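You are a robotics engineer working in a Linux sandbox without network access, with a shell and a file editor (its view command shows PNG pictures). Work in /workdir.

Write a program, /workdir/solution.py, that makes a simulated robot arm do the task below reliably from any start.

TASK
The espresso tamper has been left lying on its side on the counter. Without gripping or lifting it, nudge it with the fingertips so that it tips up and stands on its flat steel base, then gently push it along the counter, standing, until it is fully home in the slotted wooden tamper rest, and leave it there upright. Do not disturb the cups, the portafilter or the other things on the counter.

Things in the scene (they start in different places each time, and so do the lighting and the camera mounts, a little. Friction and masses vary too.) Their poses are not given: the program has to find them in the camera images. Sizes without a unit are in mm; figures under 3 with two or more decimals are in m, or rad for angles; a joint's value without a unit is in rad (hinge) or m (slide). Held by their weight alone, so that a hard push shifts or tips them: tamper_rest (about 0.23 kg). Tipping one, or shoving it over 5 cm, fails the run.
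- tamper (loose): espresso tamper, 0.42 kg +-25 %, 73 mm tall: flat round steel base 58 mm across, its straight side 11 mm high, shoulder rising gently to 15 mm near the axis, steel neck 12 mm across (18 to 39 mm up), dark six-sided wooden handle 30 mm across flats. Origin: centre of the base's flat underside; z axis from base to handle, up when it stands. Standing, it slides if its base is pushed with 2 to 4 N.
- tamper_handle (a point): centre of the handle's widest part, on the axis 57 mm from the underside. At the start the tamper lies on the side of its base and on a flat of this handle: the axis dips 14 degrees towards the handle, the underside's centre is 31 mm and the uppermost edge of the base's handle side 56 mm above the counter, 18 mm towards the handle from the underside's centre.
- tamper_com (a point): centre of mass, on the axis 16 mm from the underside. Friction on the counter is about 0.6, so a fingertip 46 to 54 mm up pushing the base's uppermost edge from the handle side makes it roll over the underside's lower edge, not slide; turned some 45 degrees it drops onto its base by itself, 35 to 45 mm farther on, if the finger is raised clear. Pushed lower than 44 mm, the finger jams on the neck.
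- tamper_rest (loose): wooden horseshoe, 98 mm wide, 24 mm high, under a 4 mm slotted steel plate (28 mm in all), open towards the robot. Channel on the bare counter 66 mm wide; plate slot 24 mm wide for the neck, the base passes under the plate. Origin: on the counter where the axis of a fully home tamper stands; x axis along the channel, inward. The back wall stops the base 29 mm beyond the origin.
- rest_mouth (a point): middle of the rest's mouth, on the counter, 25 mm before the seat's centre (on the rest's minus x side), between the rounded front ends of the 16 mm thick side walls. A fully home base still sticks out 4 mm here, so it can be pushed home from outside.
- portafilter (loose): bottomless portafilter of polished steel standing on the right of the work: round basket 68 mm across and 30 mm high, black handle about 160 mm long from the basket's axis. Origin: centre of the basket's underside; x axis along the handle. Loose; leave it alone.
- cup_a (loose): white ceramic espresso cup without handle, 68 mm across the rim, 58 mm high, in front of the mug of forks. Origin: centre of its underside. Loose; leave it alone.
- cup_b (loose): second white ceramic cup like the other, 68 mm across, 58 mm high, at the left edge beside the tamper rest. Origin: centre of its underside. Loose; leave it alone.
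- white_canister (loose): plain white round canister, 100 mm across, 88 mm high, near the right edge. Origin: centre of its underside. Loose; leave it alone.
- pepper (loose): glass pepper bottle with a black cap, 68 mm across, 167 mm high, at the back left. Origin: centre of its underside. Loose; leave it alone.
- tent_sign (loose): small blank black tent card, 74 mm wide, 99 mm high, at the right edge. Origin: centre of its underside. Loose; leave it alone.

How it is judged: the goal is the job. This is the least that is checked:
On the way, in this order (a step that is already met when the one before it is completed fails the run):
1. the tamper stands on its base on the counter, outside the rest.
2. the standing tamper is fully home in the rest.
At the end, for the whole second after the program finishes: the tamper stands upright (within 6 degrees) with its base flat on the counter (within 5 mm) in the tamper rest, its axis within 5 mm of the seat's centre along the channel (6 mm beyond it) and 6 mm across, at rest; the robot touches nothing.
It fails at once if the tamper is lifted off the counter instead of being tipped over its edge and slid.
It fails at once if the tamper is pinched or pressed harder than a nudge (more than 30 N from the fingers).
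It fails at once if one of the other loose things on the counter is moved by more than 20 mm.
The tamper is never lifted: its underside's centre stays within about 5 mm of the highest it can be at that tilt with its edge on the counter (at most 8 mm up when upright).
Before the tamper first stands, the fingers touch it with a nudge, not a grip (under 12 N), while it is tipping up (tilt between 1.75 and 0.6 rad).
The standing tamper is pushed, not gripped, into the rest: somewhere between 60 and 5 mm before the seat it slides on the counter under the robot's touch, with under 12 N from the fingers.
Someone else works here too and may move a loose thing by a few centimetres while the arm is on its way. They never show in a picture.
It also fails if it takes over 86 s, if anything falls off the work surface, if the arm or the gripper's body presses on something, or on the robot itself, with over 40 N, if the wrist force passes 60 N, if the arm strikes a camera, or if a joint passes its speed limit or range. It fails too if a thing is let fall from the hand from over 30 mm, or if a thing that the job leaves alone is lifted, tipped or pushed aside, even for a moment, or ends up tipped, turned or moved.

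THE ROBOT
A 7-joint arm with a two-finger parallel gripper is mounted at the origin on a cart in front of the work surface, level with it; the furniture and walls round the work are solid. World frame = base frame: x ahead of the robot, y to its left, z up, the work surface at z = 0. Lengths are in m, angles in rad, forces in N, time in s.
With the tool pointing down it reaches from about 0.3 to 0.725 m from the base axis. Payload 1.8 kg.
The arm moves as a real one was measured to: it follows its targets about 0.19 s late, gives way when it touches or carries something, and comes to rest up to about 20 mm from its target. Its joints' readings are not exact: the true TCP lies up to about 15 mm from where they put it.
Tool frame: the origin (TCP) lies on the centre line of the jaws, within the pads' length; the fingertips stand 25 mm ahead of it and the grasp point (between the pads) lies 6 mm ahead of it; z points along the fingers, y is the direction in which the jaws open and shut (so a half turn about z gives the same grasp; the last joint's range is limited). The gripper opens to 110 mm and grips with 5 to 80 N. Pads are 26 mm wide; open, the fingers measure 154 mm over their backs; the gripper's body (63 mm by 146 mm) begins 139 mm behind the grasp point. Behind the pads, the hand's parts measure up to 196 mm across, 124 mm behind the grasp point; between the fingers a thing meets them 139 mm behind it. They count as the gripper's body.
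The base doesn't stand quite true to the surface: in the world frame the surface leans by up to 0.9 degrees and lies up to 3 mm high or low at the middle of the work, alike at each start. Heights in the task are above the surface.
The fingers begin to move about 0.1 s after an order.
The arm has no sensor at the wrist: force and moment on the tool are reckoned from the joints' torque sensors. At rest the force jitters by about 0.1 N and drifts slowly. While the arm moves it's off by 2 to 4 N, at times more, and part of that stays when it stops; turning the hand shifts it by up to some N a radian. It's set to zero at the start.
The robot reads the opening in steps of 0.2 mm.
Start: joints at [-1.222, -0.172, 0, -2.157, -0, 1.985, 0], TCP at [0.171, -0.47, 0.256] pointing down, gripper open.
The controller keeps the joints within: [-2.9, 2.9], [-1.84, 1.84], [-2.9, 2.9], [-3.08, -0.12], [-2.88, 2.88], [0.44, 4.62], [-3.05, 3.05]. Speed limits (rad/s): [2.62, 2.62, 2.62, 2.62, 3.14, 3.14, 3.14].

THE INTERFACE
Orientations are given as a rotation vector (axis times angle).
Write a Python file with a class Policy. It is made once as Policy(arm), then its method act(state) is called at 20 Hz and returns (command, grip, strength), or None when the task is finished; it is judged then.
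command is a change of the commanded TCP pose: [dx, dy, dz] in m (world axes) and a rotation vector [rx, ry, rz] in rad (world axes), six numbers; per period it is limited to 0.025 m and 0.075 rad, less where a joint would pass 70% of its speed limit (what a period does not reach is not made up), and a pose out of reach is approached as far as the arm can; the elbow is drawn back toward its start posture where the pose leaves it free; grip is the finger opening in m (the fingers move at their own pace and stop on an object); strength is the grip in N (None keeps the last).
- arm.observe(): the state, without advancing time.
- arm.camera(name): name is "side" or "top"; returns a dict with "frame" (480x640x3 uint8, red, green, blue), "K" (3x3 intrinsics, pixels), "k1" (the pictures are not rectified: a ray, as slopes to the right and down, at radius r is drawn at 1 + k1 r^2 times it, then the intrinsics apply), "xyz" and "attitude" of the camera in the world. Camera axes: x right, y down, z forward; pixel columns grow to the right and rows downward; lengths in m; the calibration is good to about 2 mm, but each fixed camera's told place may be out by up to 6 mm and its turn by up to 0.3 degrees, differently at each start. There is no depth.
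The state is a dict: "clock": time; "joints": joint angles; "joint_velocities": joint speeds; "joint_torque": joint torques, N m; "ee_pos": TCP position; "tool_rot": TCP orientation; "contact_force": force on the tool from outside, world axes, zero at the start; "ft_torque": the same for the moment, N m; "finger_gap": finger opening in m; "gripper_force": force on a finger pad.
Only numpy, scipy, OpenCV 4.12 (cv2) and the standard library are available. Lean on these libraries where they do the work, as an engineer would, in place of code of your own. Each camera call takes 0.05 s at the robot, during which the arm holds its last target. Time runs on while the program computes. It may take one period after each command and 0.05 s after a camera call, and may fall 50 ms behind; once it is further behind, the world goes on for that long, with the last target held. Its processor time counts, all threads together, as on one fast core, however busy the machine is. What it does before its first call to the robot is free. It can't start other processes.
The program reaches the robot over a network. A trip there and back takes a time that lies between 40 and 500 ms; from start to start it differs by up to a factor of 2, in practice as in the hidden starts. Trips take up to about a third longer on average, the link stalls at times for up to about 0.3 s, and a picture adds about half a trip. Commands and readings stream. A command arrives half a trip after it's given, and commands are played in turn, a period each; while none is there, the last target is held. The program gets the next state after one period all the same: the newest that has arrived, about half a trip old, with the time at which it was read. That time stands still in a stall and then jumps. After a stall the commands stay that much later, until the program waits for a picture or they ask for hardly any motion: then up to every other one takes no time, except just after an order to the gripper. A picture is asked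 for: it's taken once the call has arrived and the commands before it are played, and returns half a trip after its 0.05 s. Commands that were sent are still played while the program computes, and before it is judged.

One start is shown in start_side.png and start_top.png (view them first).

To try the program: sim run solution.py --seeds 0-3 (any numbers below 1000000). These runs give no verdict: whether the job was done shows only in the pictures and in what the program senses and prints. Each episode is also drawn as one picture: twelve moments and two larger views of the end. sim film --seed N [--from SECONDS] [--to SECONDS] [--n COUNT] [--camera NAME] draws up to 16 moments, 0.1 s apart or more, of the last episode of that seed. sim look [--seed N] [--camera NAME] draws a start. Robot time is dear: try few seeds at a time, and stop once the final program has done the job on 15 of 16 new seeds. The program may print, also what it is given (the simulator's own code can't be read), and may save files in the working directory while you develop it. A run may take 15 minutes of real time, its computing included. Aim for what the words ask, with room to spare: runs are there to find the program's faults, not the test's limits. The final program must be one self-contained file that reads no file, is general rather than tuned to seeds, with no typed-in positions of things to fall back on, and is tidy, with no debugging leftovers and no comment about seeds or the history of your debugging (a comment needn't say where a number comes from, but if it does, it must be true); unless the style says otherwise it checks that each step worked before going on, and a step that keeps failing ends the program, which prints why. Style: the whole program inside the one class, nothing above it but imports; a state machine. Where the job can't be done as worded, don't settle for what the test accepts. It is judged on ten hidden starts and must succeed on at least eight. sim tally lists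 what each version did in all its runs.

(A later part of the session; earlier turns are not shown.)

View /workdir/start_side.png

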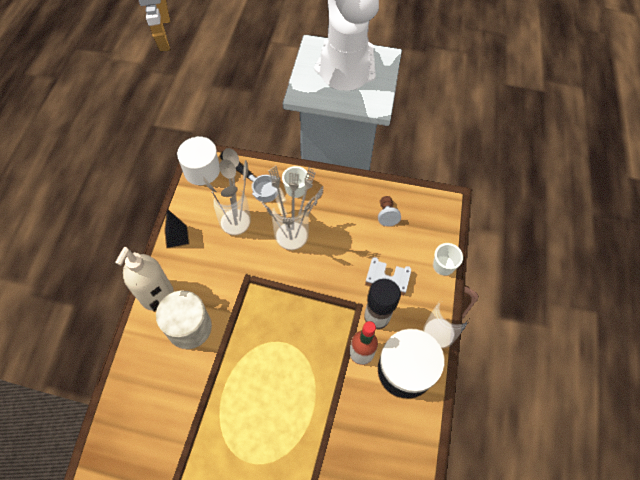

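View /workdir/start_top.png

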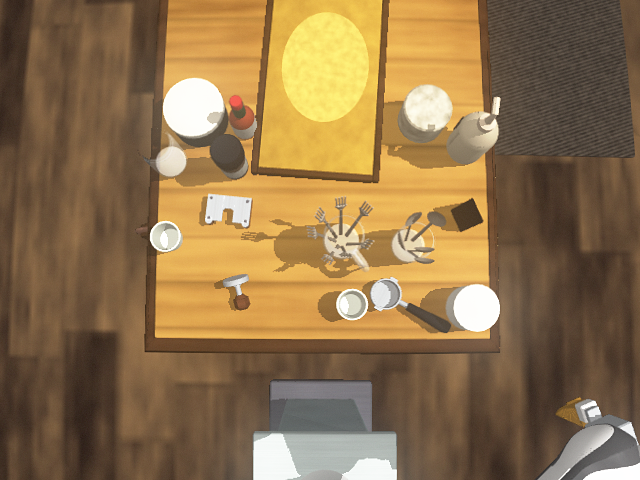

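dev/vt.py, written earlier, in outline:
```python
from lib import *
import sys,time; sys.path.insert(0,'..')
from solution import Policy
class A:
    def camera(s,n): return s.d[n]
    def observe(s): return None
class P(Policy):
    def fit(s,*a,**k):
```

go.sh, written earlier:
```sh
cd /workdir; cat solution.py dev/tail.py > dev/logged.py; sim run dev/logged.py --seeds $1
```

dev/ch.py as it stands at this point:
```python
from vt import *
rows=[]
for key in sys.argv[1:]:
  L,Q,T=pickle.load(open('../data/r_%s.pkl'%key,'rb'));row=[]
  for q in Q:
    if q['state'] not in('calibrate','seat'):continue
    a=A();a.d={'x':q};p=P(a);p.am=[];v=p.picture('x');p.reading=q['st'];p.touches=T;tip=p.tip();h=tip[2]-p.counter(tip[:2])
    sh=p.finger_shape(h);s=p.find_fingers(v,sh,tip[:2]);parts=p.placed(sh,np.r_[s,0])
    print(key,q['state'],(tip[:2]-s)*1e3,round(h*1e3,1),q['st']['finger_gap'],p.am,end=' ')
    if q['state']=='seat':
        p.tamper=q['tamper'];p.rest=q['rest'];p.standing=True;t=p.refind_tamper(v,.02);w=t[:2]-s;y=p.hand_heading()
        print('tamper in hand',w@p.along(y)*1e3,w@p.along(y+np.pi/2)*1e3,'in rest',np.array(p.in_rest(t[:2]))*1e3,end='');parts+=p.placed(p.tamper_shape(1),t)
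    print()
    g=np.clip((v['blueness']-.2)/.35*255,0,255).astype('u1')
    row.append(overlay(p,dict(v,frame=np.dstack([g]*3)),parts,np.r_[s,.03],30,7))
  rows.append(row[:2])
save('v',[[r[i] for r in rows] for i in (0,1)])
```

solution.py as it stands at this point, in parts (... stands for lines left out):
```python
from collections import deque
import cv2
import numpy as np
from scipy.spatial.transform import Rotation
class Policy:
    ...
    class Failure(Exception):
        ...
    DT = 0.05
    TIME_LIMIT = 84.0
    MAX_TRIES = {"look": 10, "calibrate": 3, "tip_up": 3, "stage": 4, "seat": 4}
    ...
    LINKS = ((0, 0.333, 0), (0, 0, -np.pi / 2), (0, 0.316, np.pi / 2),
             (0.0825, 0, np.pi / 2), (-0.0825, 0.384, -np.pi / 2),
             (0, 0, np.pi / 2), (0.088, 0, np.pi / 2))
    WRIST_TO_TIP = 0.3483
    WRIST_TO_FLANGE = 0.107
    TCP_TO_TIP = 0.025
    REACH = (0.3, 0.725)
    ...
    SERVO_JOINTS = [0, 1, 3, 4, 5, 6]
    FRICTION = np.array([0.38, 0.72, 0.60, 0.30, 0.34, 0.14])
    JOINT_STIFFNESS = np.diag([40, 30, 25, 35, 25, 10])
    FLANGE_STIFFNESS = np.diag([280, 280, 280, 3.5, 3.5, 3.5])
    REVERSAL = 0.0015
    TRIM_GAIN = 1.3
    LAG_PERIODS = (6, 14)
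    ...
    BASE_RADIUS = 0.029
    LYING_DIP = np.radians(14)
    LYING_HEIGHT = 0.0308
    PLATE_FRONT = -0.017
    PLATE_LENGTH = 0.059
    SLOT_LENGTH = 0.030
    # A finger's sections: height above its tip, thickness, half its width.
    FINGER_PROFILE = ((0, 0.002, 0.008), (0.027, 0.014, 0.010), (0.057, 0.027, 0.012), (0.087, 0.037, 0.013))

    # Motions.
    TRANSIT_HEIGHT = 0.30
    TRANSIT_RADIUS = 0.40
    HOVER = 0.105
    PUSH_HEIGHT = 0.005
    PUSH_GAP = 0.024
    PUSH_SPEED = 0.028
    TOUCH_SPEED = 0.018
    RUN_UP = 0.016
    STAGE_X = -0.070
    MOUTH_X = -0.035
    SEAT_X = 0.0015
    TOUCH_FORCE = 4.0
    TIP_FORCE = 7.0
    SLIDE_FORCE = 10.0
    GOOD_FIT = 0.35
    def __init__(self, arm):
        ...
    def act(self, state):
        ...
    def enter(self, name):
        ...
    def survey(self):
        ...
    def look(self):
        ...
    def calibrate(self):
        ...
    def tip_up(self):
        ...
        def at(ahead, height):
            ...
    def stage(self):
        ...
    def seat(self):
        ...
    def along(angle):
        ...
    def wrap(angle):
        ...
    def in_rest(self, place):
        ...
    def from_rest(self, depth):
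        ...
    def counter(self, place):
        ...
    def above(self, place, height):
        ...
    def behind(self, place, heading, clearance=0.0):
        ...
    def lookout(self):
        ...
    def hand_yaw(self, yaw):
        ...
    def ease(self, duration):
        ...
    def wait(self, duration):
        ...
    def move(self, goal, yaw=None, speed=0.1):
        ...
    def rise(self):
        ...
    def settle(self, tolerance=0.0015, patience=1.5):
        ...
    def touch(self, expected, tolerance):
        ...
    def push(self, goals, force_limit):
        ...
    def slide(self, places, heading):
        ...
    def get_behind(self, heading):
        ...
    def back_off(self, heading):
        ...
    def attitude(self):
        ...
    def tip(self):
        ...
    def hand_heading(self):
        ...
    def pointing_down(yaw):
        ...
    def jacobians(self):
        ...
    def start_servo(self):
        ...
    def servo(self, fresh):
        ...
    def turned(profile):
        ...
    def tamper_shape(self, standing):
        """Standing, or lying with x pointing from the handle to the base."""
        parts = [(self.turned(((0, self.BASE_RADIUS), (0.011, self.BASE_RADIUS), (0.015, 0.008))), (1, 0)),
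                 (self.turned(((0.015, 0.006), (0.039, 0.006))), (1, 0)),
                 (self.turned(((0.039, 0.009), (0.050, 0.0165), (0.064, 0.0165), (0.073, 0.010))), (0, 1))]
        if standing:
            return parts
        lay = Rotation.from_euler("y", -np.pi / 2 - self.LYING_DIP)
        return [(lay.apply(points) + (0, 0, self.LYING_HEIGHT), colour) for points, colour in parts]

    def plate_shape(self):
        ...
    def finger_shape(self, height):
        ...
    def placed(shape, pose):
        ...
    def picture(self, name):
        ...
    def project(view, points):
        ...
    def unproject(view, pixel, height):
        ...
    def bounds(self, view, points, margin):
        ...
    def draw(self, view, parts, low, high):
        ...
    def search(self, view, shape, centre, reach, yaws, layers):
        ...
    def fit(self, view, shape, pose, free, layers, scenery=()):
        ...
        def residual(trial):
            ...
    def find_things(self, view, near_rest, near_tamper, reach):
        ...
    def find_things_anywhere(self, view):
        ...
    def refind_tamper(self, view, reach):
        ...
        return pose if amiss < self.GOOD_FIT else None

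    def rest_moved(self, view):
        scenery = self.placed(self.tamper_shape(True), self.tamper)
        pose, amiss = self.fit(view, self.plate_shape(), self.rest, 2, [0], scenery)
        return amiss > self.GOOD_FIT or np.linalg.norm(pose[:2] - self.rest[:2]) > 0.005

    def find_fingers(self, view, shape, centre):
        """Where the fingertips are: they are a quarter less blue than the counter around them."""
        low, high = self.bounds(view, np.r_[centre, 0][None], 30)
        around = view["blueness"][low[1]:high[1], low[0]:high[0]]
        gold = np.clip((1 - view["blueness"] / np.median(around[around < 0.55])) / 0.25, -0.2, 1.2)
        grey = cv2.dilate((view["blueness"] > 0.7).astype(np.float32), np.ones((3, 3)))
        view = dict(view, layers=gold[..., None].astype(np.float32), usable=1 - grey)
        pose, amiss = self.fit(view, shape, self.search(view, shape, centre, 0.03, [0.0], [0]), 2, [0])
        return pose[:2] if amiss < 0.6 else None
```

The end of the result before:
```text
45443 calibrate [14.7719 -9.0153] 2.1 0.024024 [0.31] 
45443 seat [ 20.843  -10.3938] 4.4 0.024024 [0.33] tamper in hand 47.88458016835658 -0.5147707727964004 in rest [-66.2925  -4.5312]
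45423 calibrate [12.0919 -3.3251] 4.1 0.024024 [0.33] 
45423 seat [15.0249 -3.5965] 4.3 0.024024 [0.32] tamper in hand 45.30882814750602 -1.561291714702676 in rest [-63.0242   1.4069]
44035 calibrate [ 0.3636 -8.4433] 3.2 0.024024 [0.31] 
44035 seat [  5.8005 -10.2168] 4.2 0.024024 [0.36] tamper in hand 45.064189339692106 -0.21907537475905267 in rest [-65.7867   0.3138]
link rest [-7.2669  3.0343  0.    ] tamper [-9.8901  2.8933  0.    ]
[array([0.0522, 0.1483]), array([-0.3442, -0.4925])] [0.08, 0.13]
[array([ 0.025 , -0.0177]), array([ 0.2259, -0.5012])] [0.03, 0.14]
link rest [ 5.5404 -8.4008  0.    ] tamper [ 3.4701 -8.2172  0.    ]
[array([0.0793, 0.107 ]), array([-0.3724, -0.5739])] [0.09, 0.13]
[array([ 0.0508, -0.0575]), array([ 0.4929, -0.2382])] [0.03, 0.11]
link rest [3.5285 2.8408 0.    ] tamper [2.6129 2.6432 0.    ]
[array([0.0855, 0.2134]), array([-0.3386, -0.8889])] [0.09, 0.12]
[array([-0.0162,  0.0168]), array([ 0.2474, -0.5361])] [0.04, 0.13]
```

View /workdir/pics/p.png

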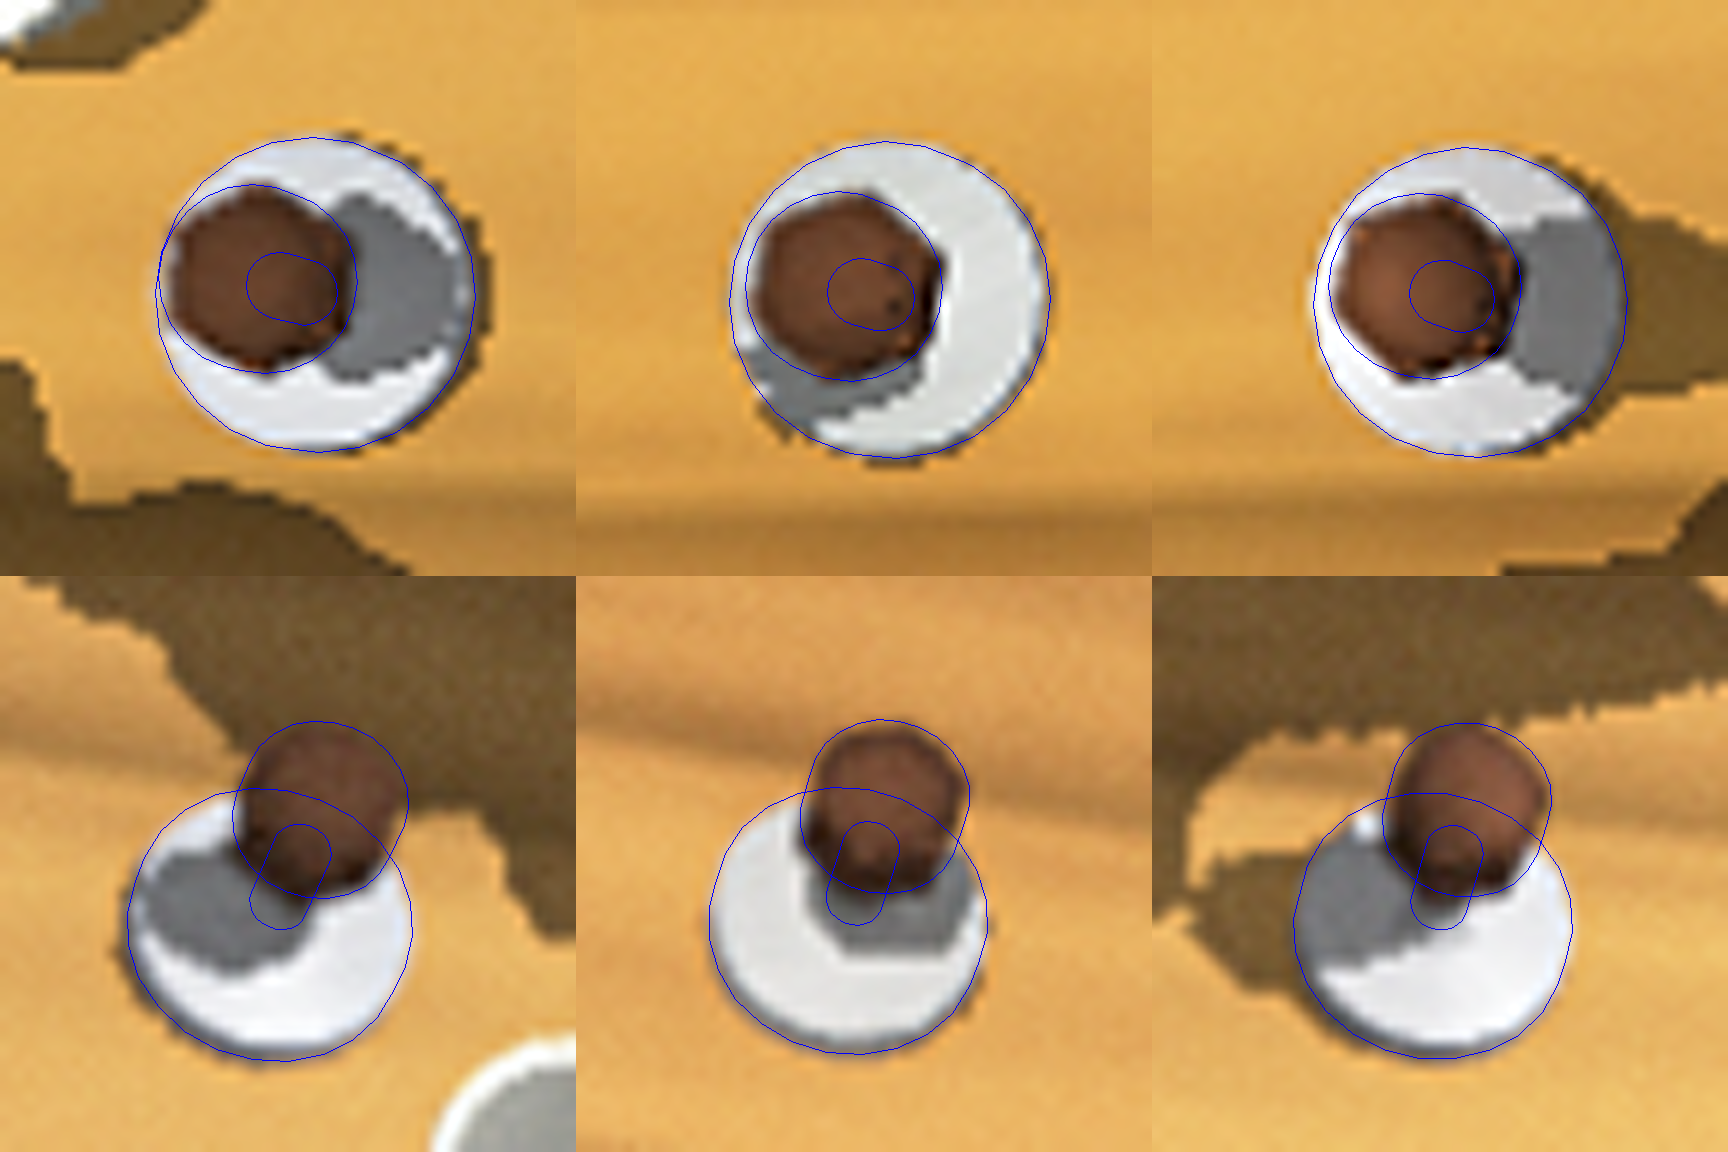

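```bash
cd /workdir; python3 - <<'E'
s=open('solution.py').read()
s=s.replace('''((0, 0.002, 0.008), (0.027, 0.014, 0.010), (0.057, 0.027, 0.012), (0.087, 0.037, 0.013))''','''((0, 0.002, 0.008), (0.027, 0.014, 0.010), (0.057, 0.027, 0.012),
                      (0.087, 0.037, 0.013), (0.117, 0.039, 0.013))''')
s=s.replace("(0.050, 0.0165), (0.064, 0.0165)","(0.050, 0.0155), (0.064, 0.0155)")
i=s.index('        view = dict(view, layers=gold')
s=s[:i]+'''        # The grey hand hides the fingers' roots: there the picture says neither yes nor no.
        gold[grey > 0] = 0.5
        view = dict(view, layers=gold[..., None], usable=1 - grey)
        pose = self.search(view, shape, centre, 0.03, [0.0], [0])
        for _ in range(2):
            pose, amiss = self.fit(view, shape, pose, 2, [0])
        return pose[:2] if amiss < 0.6 else None
'''
open('solution.py','w').write(s)
E
cd dev; cat > ch2.py <<'E'
from vt import *
class PP(P):
    def fit(s,v,sh,pose,*a):
        r=super().fit(v,sh,pose,*a);print(' ',(s.tip()[:2]-pose[:2])*1e3,'->',(s.tip()[:2]-r[0][:2])*1e3,end='');s.v=v;return r
for key in sys.argv[1:]:
  L,Q,T=pickle.load(open('../data/r_%s.pkl'%key,'rb'));row=[]
  for q in Q:
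    if q['state'] not in('calibrate',):continue
    a=A();a.d={'x':q};p=PP(a);p.am=[];v=p.picture('x');p.reading=q['st'];p.touches=T;tip=p.tip();h=tip[2]-p.counter(tip[:2])
    sh=p.finger_shape(h);s=p.find_fingers(v,sh,tip[:2]);v=p.v
    lo,hi=p.bounds(v,np.r_[s,.03][None],35);w=np.s_[lo[1]:hi[1],lo[0]:hi[0]]
    print('\n',[int((((p.draw(v,p.placed(sh,np.r_[s+[dx,0],0]),lo,hi)-v['layers'][w])[...,0]*v['usable'][w])**2).sum()) for dx in np.arange(-.01,.0101,.002)])
E
python3 ch2.py 45443 45423 44035;sed -i "s/v=p.picture('x');p.reading=q\['st'\]/v=p.picture('x');p.reading=q['st']/" ch.py; python3 ch.py 45443 45423 44035; python3 vt.py | tail -3
```

```text
  [ 4.003  -6.8071] -> [14.9288 -9.0172]  [14.9288 -9.0172] -> [15.3754 -9.0436]
 [215, 214, 212, 213, 213, 214, 216, 220, 227, 238, 255]
  [ 0.4874 -2.3915] -> [12.6888 -3.164 ]  [12.6888 -3.164 ] -> [17.3453 -3.4776]
 [187, 190, 193, 196, 198, 198, 200, 202, 206, 209, 214]
  [-7.0496 -7.8216] -> [ 1.0204 -8.638 ]  [ 1.0204 -8.638 ] -> [ 1.0371 -8.6137]
 [192, 192, 191, 190, 190, 189, 192, 199, 211, 230, 254]
45443 calibrate [15.3754 -9.0436] 2.1 0.024024 [0.31, 0.41] 
45443 seat [ 29.9447 -11.7341] 4.4 0.024024 [0.34, 0.46] tamper in hand 57.47615910593289 0.31223480632455275 in rest [-65.8616  -4.5477]
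45423 calibrate [17.3453 -3.4776] 4.1 0.024024 [0.31, 0.42] 
45423 seat [19.8483 -3.5794] 4.3 0.024024 [0.32, 0.42] tamper in hand 50.5152483007817 -2.1643633719082076 in rest [-62.6165   1.2919]
44035 calibrate [ 1.0371 -8.6137] 3.2 0.024024 [0.3, 0.37] 
44035 seat [ 14.3002 -11.7769] 4.2 0.024024 [0.34, 0.44] tamper in hand 54.04753676915958 0.011479434982984645 in rest [-65.442    0.3119]
[ 0.0324 -0.0297] [0.37, 0.35]
[ 0.0152 -0.009 ] [0.31, 0.39]
[ 0.0156 -0.0081] [0.34, 0.44]
```

```bash
cd /workdir/dev; cat > ch3.py <<'E'
from vt import *
row=[]
for key,b in zip(sys.argv[1:],([.0085,-.0082],[.004,-.0025],[-.004,-.0085])):
  L,Q,T=pickle.load(open('../data/r_%s.pkl'%key,'rb'))
  for q in Q:
    if q['state'] not in('calibrate',):continue
    a=A();a.d={'x':q};p=P(a);p.am=[];v=p.picture('x');p.reading=q['st'];p.touches=T;tip=p.tip();h=tip[2]-p.counter(tip[:2])
    s=tip[:2]-b;lo,hi=p.bounds(v,np.r_[s,.03][None],30);w=np.s_[lo[1]:hi[1],lo[0]:hi[0]]
    d=p.draw(v,p.placed(p.finger_shape(h),np.r_[s,0]),lo,hi)[...,0];B=v['blueness'][w];f=v['frame'][w].astype('f4')
    for m in((d>.95)&(B<.55),(d<.02)&(B<.55)&(f[...,0]<140),(d<.02)&(B<.55)&(f[...,0]>140)): print(B[m].mean().round(3),B[m].std().round(3),f[m].mean(0).round(),end=' | ')
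    print()
    row.append(np.hstack([cv2.resize(x,None,fx=8,fy=8,interpolation=0) for x in [np.dstack([np.clip((cv2.GaussianBlur(B,(0,0),.8)-.3)/.2*255,0,255).astype('u1')]*3)]]))
save('p',[row])
E
python3 ch3.py 45443 45423 44035
```

View /workdir/pics/p.png

```text
0.384 0.035 [108.  81.  41.] | 0.441 0.027 [110.  84.  48.] | 0.437 0.016 [221. 170.  96.] | 
0.368 0.034 [119.  86.  43.] | 0.416 0.021 [129.  95.  53.] | 0.419 0.022 [224. 169.  93.] | 
0.376 0.035 [105.  78.  39.] | 0.43 0.027 [116.  88.  49.] | 0.434 0.019 [224. 173.  97.] |
```

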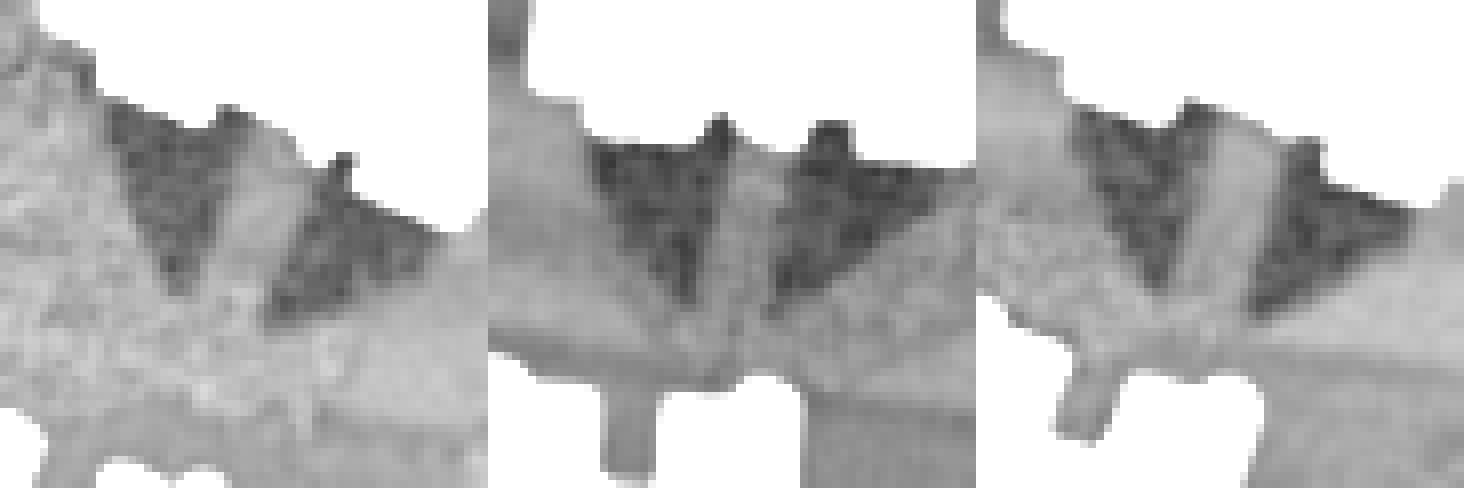

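```bash
cd /workdir; python3 - <<'E'
s=open('solution.py').read()
i=s.index('    def find_fingers(')
s=s[:i]+'''    def find_fingers(self, view, shape, centre):
        """Where the fingertips are, or None. The gold fingers are only a little less blue than the counter."""
        low, high = self.bounds(view, np.r_[centre, 0.03][None], 40)
        window = np.s_[low[1]:high[1], low[0]:high[0]]
        blueness = view["blueness"]
        hidden = cv2.dilate((view["layers"].sum(axis=2) > 0.7).astype(np.uint8), np.ones((3, 3))) > 0
        counter = np.median(blueness[window][~hidden[window]])
        finger, pose = 0.88 * counter, None
        for _ in range(3):
            # Where steel or wood shows, the picture says neither yes nor no.
            gold = np.where(hidden, 0.5, np.clip((counter - blueness) / (counter - finger), -1, 2))
            view = dict(view, layers=cv2.GaussianBlur(gold.astype(np.float32), (3, 3), 0.6)[..., None], usable=~hidden)
            if pose is None:
                pose = self.search(view, shape, centre, 0.03, [0.0], [0])
            pose, amiss = self.fit(view, shape, pose, 2, [0])
            drawn = self.draw(view, self.placed(shape, pose), low, high)[..., 0]
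            inside = (drawn > 0.9) & ~hidden[window]
            outside = (cv2.dilate(drawn, np.ones((9, 9))) - drawn > 0.9) & ~hidden[window]
            if min(inside.sum(), outside.sum()) < 30:
                return None
            finger, counter = np.median(blueness[window][inside]), np.median(blueness[window][outside])
            if finger > 0.96 * counter:
                return None
        return pose[:2] if amiss < 0.7 and np.linalg.norm(pose[:2] - centre) < 0.035 else None
'''
open('solution.py','w').write(s)
E
cd dev; python3 ch2.py 45443 45423 44035; python3 ch.py 45443 45423 44035; python3 vt.py | tail -3
```

```text
  [ 1.3431 -7.0836] -> [ 6.4662 -7.2329]  [ 6.4662 -7.2329] -> [ 6.3412 -7.1626]  [ 6.3412 -7.1626] -> [ 6.2929 -7.1365]
 [280, 256, 233, 212, 196, 190, 196, 212, 238, 273, 309]
  [-8.0773 -1.0929] -> [ 1.9241 -2.3787]  [ 1.9241 -2.3787] -> [ 1.4132 -2.3569]  [ 1.4132 -2.3569] -> [ 1.4199 -2.3636]
 [297, 275, 251, 232, 217, 212, 218, 233, 253, 277, 305]
  [-10.0898  -5.6191] -> [-5.088  -7.2159]  [-5.088  -7.2159] -> [-5.6304 -7.1382]  [-5.6304 -7.1382] -> [-5.6137 -7.1482]
 [250, 223, 196, 174, 161, 155, 161, 177, 202, 234, 269]
45443 calibrate [ 6.2929 -7.1365] 2.1 0.024024 [0.11, 0.11, 0.11] 
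45443 seat [ 6.8484 -7.4136] 4.4 0.024024 [0.15, 0.19, 0.19] tamper in hand 34.01263168642575 -0.9411233000689089 in rest [-65.8616  -4.5477]
45423 calibrate [ 1.4199 -2.3636] 4.1 0.024024 [0.11, 0.12, 0.12] 
45423 seat [ 3.8596 -2.6715] 4.3 0.024024 [0.14, 0.18, 0.17] tamper in hand 34.70985122700116 0.414545837681994 in rest [-62.6165   1.2919]
44035 calibrate [-5.6137 -7.1482] 3.2 0.024024 [0.14, 0.09, 0.09] 
44035 seat [-5.2106 -8.1158] 4.2 0.024024 [0.14, 0.18, 0.18] tamper in hand 34.20130810565504 -0.44000656059579996 in rest [-65.442    0.3119]
[ 0.0049 -0.0069] [0.11, 0.12, 0.12]
[ 0.0056 -0.0065] [0.11, 0.12, 0.12]
[ 0.0063 -0.0068] [0.16, 0.24, 0.23]
```

```bash
cd /workdir; sed -i 's/if amiss < 0.7 and/if amiss < self.GOOD_FIT and/' solution.py; bash dev/go.sh 3-8
```

```text
seed 3: ran (41.65 s, 0.44 s of it while the program computed)
  peaks (forces smoothed over 0.04 s; joint_speed as a share of its limit): {'wrist_N': 6.43, 'joint_speed': 0.36}; upsets: ['tamper was moved 25 mm at 2.7 s']
  printed:
    3.2 -> look T [ 490.3  202.6 -282.1] False R [647.7 232.3 160.3] in [-160.1   -4.2] bias None [0.02, 0.08, 0.64, 0.5, 0.02]
    4.5 -> calibrate T [ 481.2  229.3 -276.5] False R [651.2 237.2 158.1] in [-169.2   19. ] bias None [0.02, 0.08, 0.51, 0.52, 0.02, 0.02]
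    10.1 -> tip_up T [ 481.2  229.3 -276.5] False R [651.2 237.2 158.1] in [-169.2   19. ] bias [-0.1 -3. ] [0.2, 0.16, 0.16]
    19.7 -> look T [ 514.8  219.7 -276.5] False R [651.2 237.2 158.1] in [-137.5    4.2] bias [-0.1 -3. ] [0.03]
    21.6 -> stage T [513.2 218.7   0. ] True R [649.5 236.8 159.1] in [-137.4    3.7] bias [-0.1 -3. ] [0.02, 0.95, 0.05, 0.04, 0.02, 0.03]
    33.5 -> seat T [580.4 225.7   0. ] True R [649.5 236.8 159.1] in [-70.  -0.] bias [-0.1 -3. ] [0.02]
    37.8 -> look T [651. 237.   0.] True R [649.5 236.8 159.1] in [ 1.5 -0. ] bias [ 1.1 -4.3] [0.03, 0.03]
    The tamper stands in its rest, -0.4 mm along and +2.3 mm across from the seat's centre.
    40.2 -> done T [647.1 234.5   0. ] True R [647.8 232.4 158.6] in [-0.4  2.3] bias [ 1.1 -4.3] [0.16, 0.23, 0.06, 0.06, 0.02]
    touches [[561.7, 231.5, 3.0], [463.3, 209.7, 1.7]]
    key 45563
seed 4: ran (33.47 s, 0.52 s of it while the program computed)
  peaks (forces smoothed over 0.04 s; joint_speed as a share of its limit): {'wrist_N': 6.24, 'joint_speed': 0.27}
  printed:
    3.3 -> look T [458.7 283.1 316. ] False R [630.  221.8  37.8] in [-168.8   67.8] bias None [0.01, 0.09, 0.61, 0.54, 0.01]
    4.8 -> calibrate T [461.5 278.6 316.6] False R [632.7 217.2  37.3] in [-168.8   67.7] bias None [0.01, 0.08, 0.8, 0.52, 0.01, 0.05]
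    The fingertips cannot be made out; trying again.
    10.7 -> look T [461.5 278.6 316.6] False R [632.7 217.2  37.3] in [-168.8   67.7] bias None [0.59]
    13.7 -> calibrate T [461.4 278.6 315.8] False R [632.8 217.1  37.4] in [-168.9   67.8] bias None [0.01, 0.08, 0.8, 0.51, 0.01, 0.05]
    The fingertips cannot be made out; trying again.
    19.8 -> look T [461.4 278.6 315.8] False R [632.8 217.1  37.4] in [-168.9   67.8] bias None [0.63]
    22.8 -> calibrate T [461.5 278.5 316.2] False R [632.8 217.1  37.5] in [-168.9   67.8] bias None [0.01, 0.08, 0.98, 0.51, 0.01, 0.05]
    The fingertips cannot be made out; trying again.
    29.0 -> look T [461.5 278.5 316.2] False R [632.8 217.1  37.5] in [-168.9   67.8] bias None [0.62]
    32.0 -> calibrate T [461.5 278.6 317.5] False R [632.8 217.1  37.5] in [-168.9   67.8] bias None [0.01, 0.08, 1.01, 0.51, 0.01, 0.05]
    Giving up in state 'look': 'calibrate' was tried 3 times without success
    touches [[542.4, 248.3, 3.1]]
    key 45643
seed 5: ran (44.83 s, 0.4 s of it while the program computed)
  peaks (forces smoothed over 0.04 s; joint_speed as a share of its limit): {'wrist_N': 6.97, 'joint_speed': 0.3}
  printed:
    3.2 -> look T [ 452.5  222.1 -825.8] False R [ 643.2  233.6 -109.4] in [-188.3  -32.3] bias None [0.02, 0.17, 0.95, 0.56, 0.02]
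    4.6 -> calibrate T [ 450.8  222.  -828.8] False R [ 641.5  233.6 -109.8] in [-188.2  -32.4] bias None [0.02, 0.09, 1.12, 0.55, 0.02, 0.06]
    10.6 -> tip_up T [ 450.8  222.  -828.8] False R [ 641.5  233.6 -109.8] in [-188.2  -32.4] bias [ 5.6 -2.4] [0.17, 0.16, 0.16]
    19.8 -> look T [ 474.5  196.2 -828.8] False R [ 641.5  233.6 -109.8] in [-161.9  -55.5] bias [ 5.6 -2.4] [0.06]
    21.6 -> stage T [472.6 195.    0. ] True R [ 639.7  232.9 -109.3] in [-162.   -55.8] bias [ 5.6 -2.4] [0.02, 0.98, 0.05, 0.05, 0.02, 0.03]
    35.3 -> seat T [570.1 240.5   0. ] True R [ 639.7  232.9 -109.3] in [-70.   0.] bias [ 5.6 -2.4] [0.02]
    41.2 -> look T [641.2 232.7   0. ] True R [ 639.7  232.9 -109.3] in [1.5 0. ] bias [ 5.8 -5.2] [0.04, 0.04]
    The tamper stands in its rest, -0.4 mm along and -2.3 mm across from the seat's centre.
    43.4 -> done T [642.5 231.4   0. ] True R [ 643.1  233.6 -110.9] in [-0.4 -2.3] bias [ 5.8 -5.2] [0.13, 0.29, 0.07, 0.07, 0.02]
    touches [[541.5, 227.4, 2.7], [432.4, 171.1, 1.0]]
    key 43070
seed 6: ran (44.4 s, 0.43 s of it while the program computed)
  peaks (forces smoothed over 0.04 s; joint_speed as a share of its limit): {'wrist_N': 8.45, 'joint_speed': 0.46}
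  printed:
    3.3 -> look T [497.4 200.2 416.3] False R [ 624.3  244.8 -113.4] in [-121.   -58.7] bias None [0.01, 0.11, 1.08, 0.57, 0.01]
    4.8 -> calibrate T [502.9 208.4 415.9] False R [ 629.8  252.9 -114.1] in [-121.   -58.7] bias None [0.01, 0.11, 0.75, 0.55, 0.01, 0.05]
    10.3 -> tip_up T [502.9 208.4 415.9] False R [ 629.8  252.9 -114.1] in [-121.   -58.7] bias [-2.3 -9.7] [0.1, 0.06, 0.06]
    19.0 -> look T [534.9 222.5 415.9] False R [ 629.8  252.9 -114.1] in [-90.8 -41. ] bias [-2.3 -9.7] [0.05]
    20.9 -> stage T [532.8 225.5   0. ] True R [ 628.4  253.  -113. ] in [-91.9 -38.1] bias [-2.3 -9.7] [0.01, 0.83, 0.1, 0.1, 0.01, 0.02]
    34.7 -> seat T [558.8 260.9   0. ] True R [ 628.4  253.  -113. ] in [-70.  -0.] bias [-2.3 -9.7] [0.02]
    40.6 -> look T [629.8 252.8   0. ] True R [ 628.4  253.  -113. ] in [ 1.5 -0. ] bias [ -0.8 -11. ] [0.03, 0.03]
    The tamper stands in its rest, +0.5 mm along and -0.1 mm across from the seat's centre.
    42.9 -> done T [624.8 244.7   0. ] True R [ 624.4  244.9 -113.1] in [ 0.5 -0.1] bias [ -0.8 -11. ] [0.14, 0.26, 0.09, 0.09, 0.02]
    touches [[562.2, 229.6, 3.0], [500.3, 177.0, 1.9]]
    key 43848
seed 7: ran (32.02 s, 0.44 s of it while the program computed)
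  peaks (forces smoothed over 0.04 s; joint_speed as a share of its limit): {'wrist_N': 6.09, 'joint_speed': 0.25}
  printed:
    3.2 -> look T [ 473.2  206.3 -720.5] False R [ 639.   221.5 -169. ] in [-160.9  -42.8] bias None [0.02, 0.09, 0.71, 0.52, 0.02]
    4.6 -> calibrate T [ 470.5  207.3 -720.1] False R [ 636.2  222.5 -169.7] in [-160.7  -43. ] bias None [0.02, 0.12, 0.96, 0.54, 0.02, 0.05]
    The fingertips cannot be made out; trying again.
    10.3 -> look T [ 470.5  207.3 -720.1] False R [ 636.2  222.5 -169.7] in [-160.7  -43. ] bias None [3.41]
    13.2 -> calibrate T [ 470.5  207.3 -720.8] False R [ 636.2  222.4 -170.3] in [-160.8  -43. ] bias None [0.02, 0.09, 1.14, 0.55, 0.02, 0.05]
    The fingertips cannot be made out; trying again.
    19.0 -> look T [ 470.5  207.3 -720.8] False R [ 636.2  222.4 -170.3] in [-160.8  -43. ] bias None [3.14]
    21.7 -> calibrate T [ 470.6  207.2 -721.1] False R [ 636.3  222.4 -169.8] in [-160.8  -42.9] bias None [0.02, 0.1, 1.11, 0.55, 0.02, 0.05]
    The fingertips cannot be made out; trying again.
    27.8 -> look T [ 470.6  207.2 -721.1] False R [ 636.3  222.4 -169.8] in [-160.8  -42.9] bias None [2.64]
    30.6 -> calibrate T [ 470.5  207.3 -722.3] False R [ 636.3  222.4 -169.8] in [-160.8  -42.9] bias None [0.02, 0.09, 1.14, 0.55, 0.02, 0.05]
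    Giving up in state 'look': 'calibrate' was tried 3 times without success
    touches [[549.0, 215.9, 2.8]]
    key 45556
seed 8: ran (32.84 s, 0.5 s of it while the program computed)
  peaks (forces smoothed over 0.04 s; joint_speed as a share of its limit): {'wrist_N': 8.98, 'joint_speed': 0.25}; upsets: ['tamper was moved 16 mm at 4.2 s']
  printed:
    3.3 -> look T [ 492.5  221.2 -231.5] False R [629.1 247.1 142.5] in [-139.    -6.2] bias None [0.02, 0.23, 0.54, 0.59, 0.02]
    4.8 -> calibrate T [ 499.6  229.8 -226.9] False R [627.2 242.2 142.7] in [-128.     5.8] bias None [0.02, 0.08, 0.57, 0.51, 0.02, 0.02]
    The fingertips cannot be made out; trying again.
    10.5 -> look T [ 499.6  229.8 -226.9] False R [627.2 242.2 142.7] in [-128.     5.8] bias None [2.49]
    13.4 -> calibrate T [ 499.8  229.7 -228.6] False R [627.4 242.2 142.5] in [-128.     5.7] bias None [0.02, 0.08, 0.57, 0.5, 0.02, 0.02]
    The fingertips cannot be made out; trying again.
    19.2 -> look T [ 499.8  229.7 -228.6] False R [627.4 242.2 142.5] in [-128.     5.7] bias None [1.1]
    22.2 -> calibrate T [ 499.9  229.7 -225.1] False R [627.4 242.2 142.9] in [-128.     5.8] bias None [0.02, 0.09, 0.58, 0.52, 0.02, 0.02]
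    The fingertips cannot be made out; trying again.
    28.6 -> look T [ 499.9  229.7 -225.1] False R [627.4 242.2 142.9] in [-128.     5.8] bias None [2.51]
    31.4 -> calibrate T [ 499.9  229.7 -227.3] False R [627.4 242.2 142.7] in [-128.     5.7] bias None [0.02, 0.08, 0.58, 0.51, 0.02, 0.02]
    Giving up in state 'look': 'calibrate' was tried 3 times without success
    touches [[559.0, 235.7, 3.1]]
    key 42961
seed 3 drawn, picture: /workdir/pics/film_18_3.png
seed 4 drawn, picture: /workdir/pics/film_18_4.png
seed 5 drawn, picture: /workdir/pics/film_18_5.png
seed 6 drawn, picture: /workdir/pics/film_18_6.png
seed 7 drawn, picture: /workdir/pics/film_18_7.png
seed 8 drawn, picture: /workdir/pics/film_18_8.png
6 run
```

```bash
cd /workdir/dev; cat > ch3.py <<'E'
from vt import *
rows=[[],[],[]]
for key in sys.argv[1:]:
  L,Q,T=pickle.load(open('../data/r_%s.pkl'%key,'rb'))
  q=[q for q in Q if q['state']=='calibrate'][0]
  a=A();a.d={'x':q};p=P(a);p.am=[];v=p.picture('x');p.reading=q['st'];p.touches=T;tip=p.tip()
  c=np.r_[tip[:2],.04];f=cv2.GaussianBlur(v['frame'].astype('f4')+1,(0,0),.7)
  g=lambda x:crop(dict(v,frame=np.dstack([np.clip(x*255,0,255).astype('u1')]*3)),c,32,5)
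  rows[0].append(crop(v,c,32,5));rows[1].append(g((f[...,2]/f[...,0]-.28)/.25));rows[2].append(g((f[...,1]/f[...,0]-.68)/.15))
save('p',rows)
E
python3 ch3.py 45643 45556 42961 45563 43070 43848
```

View /workdir/pics/p.png

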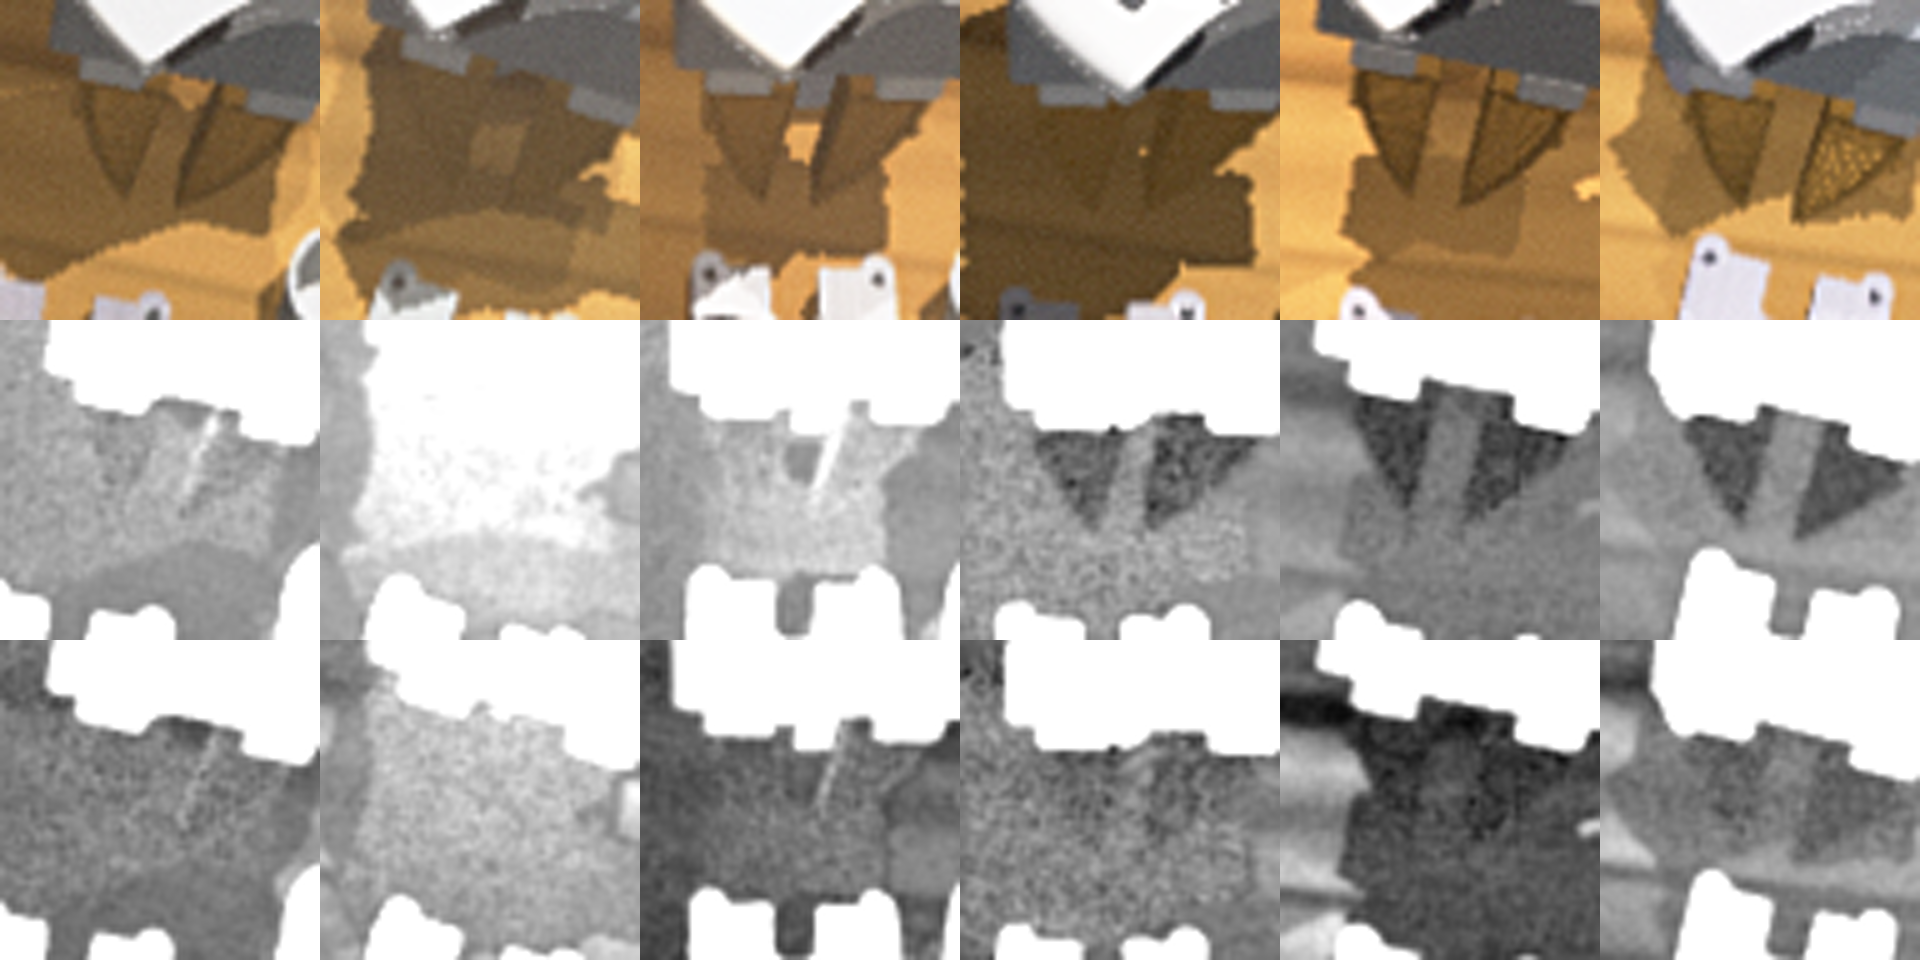

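```bash
cd /workdir/dev; cat > mf.py <<'E'
from vt import *
from scipy.optimize import least_squares
S=[]
def add(q,T):
    a=A();a.d={'x':q};p=P(a);p.am=[];v=p.picture('x');p.reading=q['st'];p.touches=T;tip=p.tip();h=tip[2]-p.counter(tip[:2])
    s=p.find_fingers(v,p.finger_shape(h),tip[:2]);S.append((p,v,h,s))
for key in '45443 45423 44035 45563 43070 43848 45643 45556 42961'.split():
  L,Q,T=pickle.load(open('../data/r_%s.pkl'%key,'rb'))
  add([q for q in Q if q['state']=='calibrate'][0],T)
log,Q=pickle.load(open('../data/e1_45443.pkl','rb'))
for k in (6,7): add(dict(Q[k]['side'],st=Q[k]['st']),[np.array([.513,.212,.0022])])
def shape(p,h,x):
    g=p.reading['finger_gap']/2
    parts=[[(a,s*(g+b),-c) for a in(-x[0],x[0]) for b in(x[1],x[2]) for c in(x[3],.158)] for s in(-1,1)]
    parts.append([(a,b,-c) for a in(-.0315,.0315) for b in(-.073,.073) for c in(x[4],.22)])
    return [(p.attitude().apply(q)+(0,0,h),(1,0)) for q in parts]
def res(x):
    o=[]
    for p,v,h,s in S:
        if s is None: continue
        pa=p.placed(shape(p,h,np.r_[.016,x]),np.r_[s,0]);p0=p.placed(shape(p,h,np.r_[.016,X0]),np.r_[s,0])
        lo,hi=p.bounds(v,np.vstack([a for a,_ in p0[:2]]),5)
        o.append((p.draw(v,pa,lo,hi)[...,0]-v['layers'][lo[1]:hi[1],lo[0]:hi[0],0]).ravel())
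    return np.concatenate(o)
X0=np.array([.011,.043,.121,.158]);x=X0.copy()
for i in range(8):
    J=np.array([res(x+d)-res(x-d) for d in np.eye(4)*.001]).T/.002;x=x-np.linalg.lstsq(J,res(x),rcond=None)[0]
print(x);im=[]
for p,v,h,s in S:
    sh=shape(p,h,np.r_[.016,x]);tip=p.tip()[:2];s0=tip if s is None else s
    im.append(overlay(p,v,p.placed(sh,np.r_[s0,0]),np.r_[s0,.13],52,4))
im.append(im[0]*0)
save('p',[im[:4],im[4:8],im[8:]])
E
python3 mf.py
```

View /workdir/pics/p.png

```text
[0.012  0.0426 0.1253 0.1736]
```

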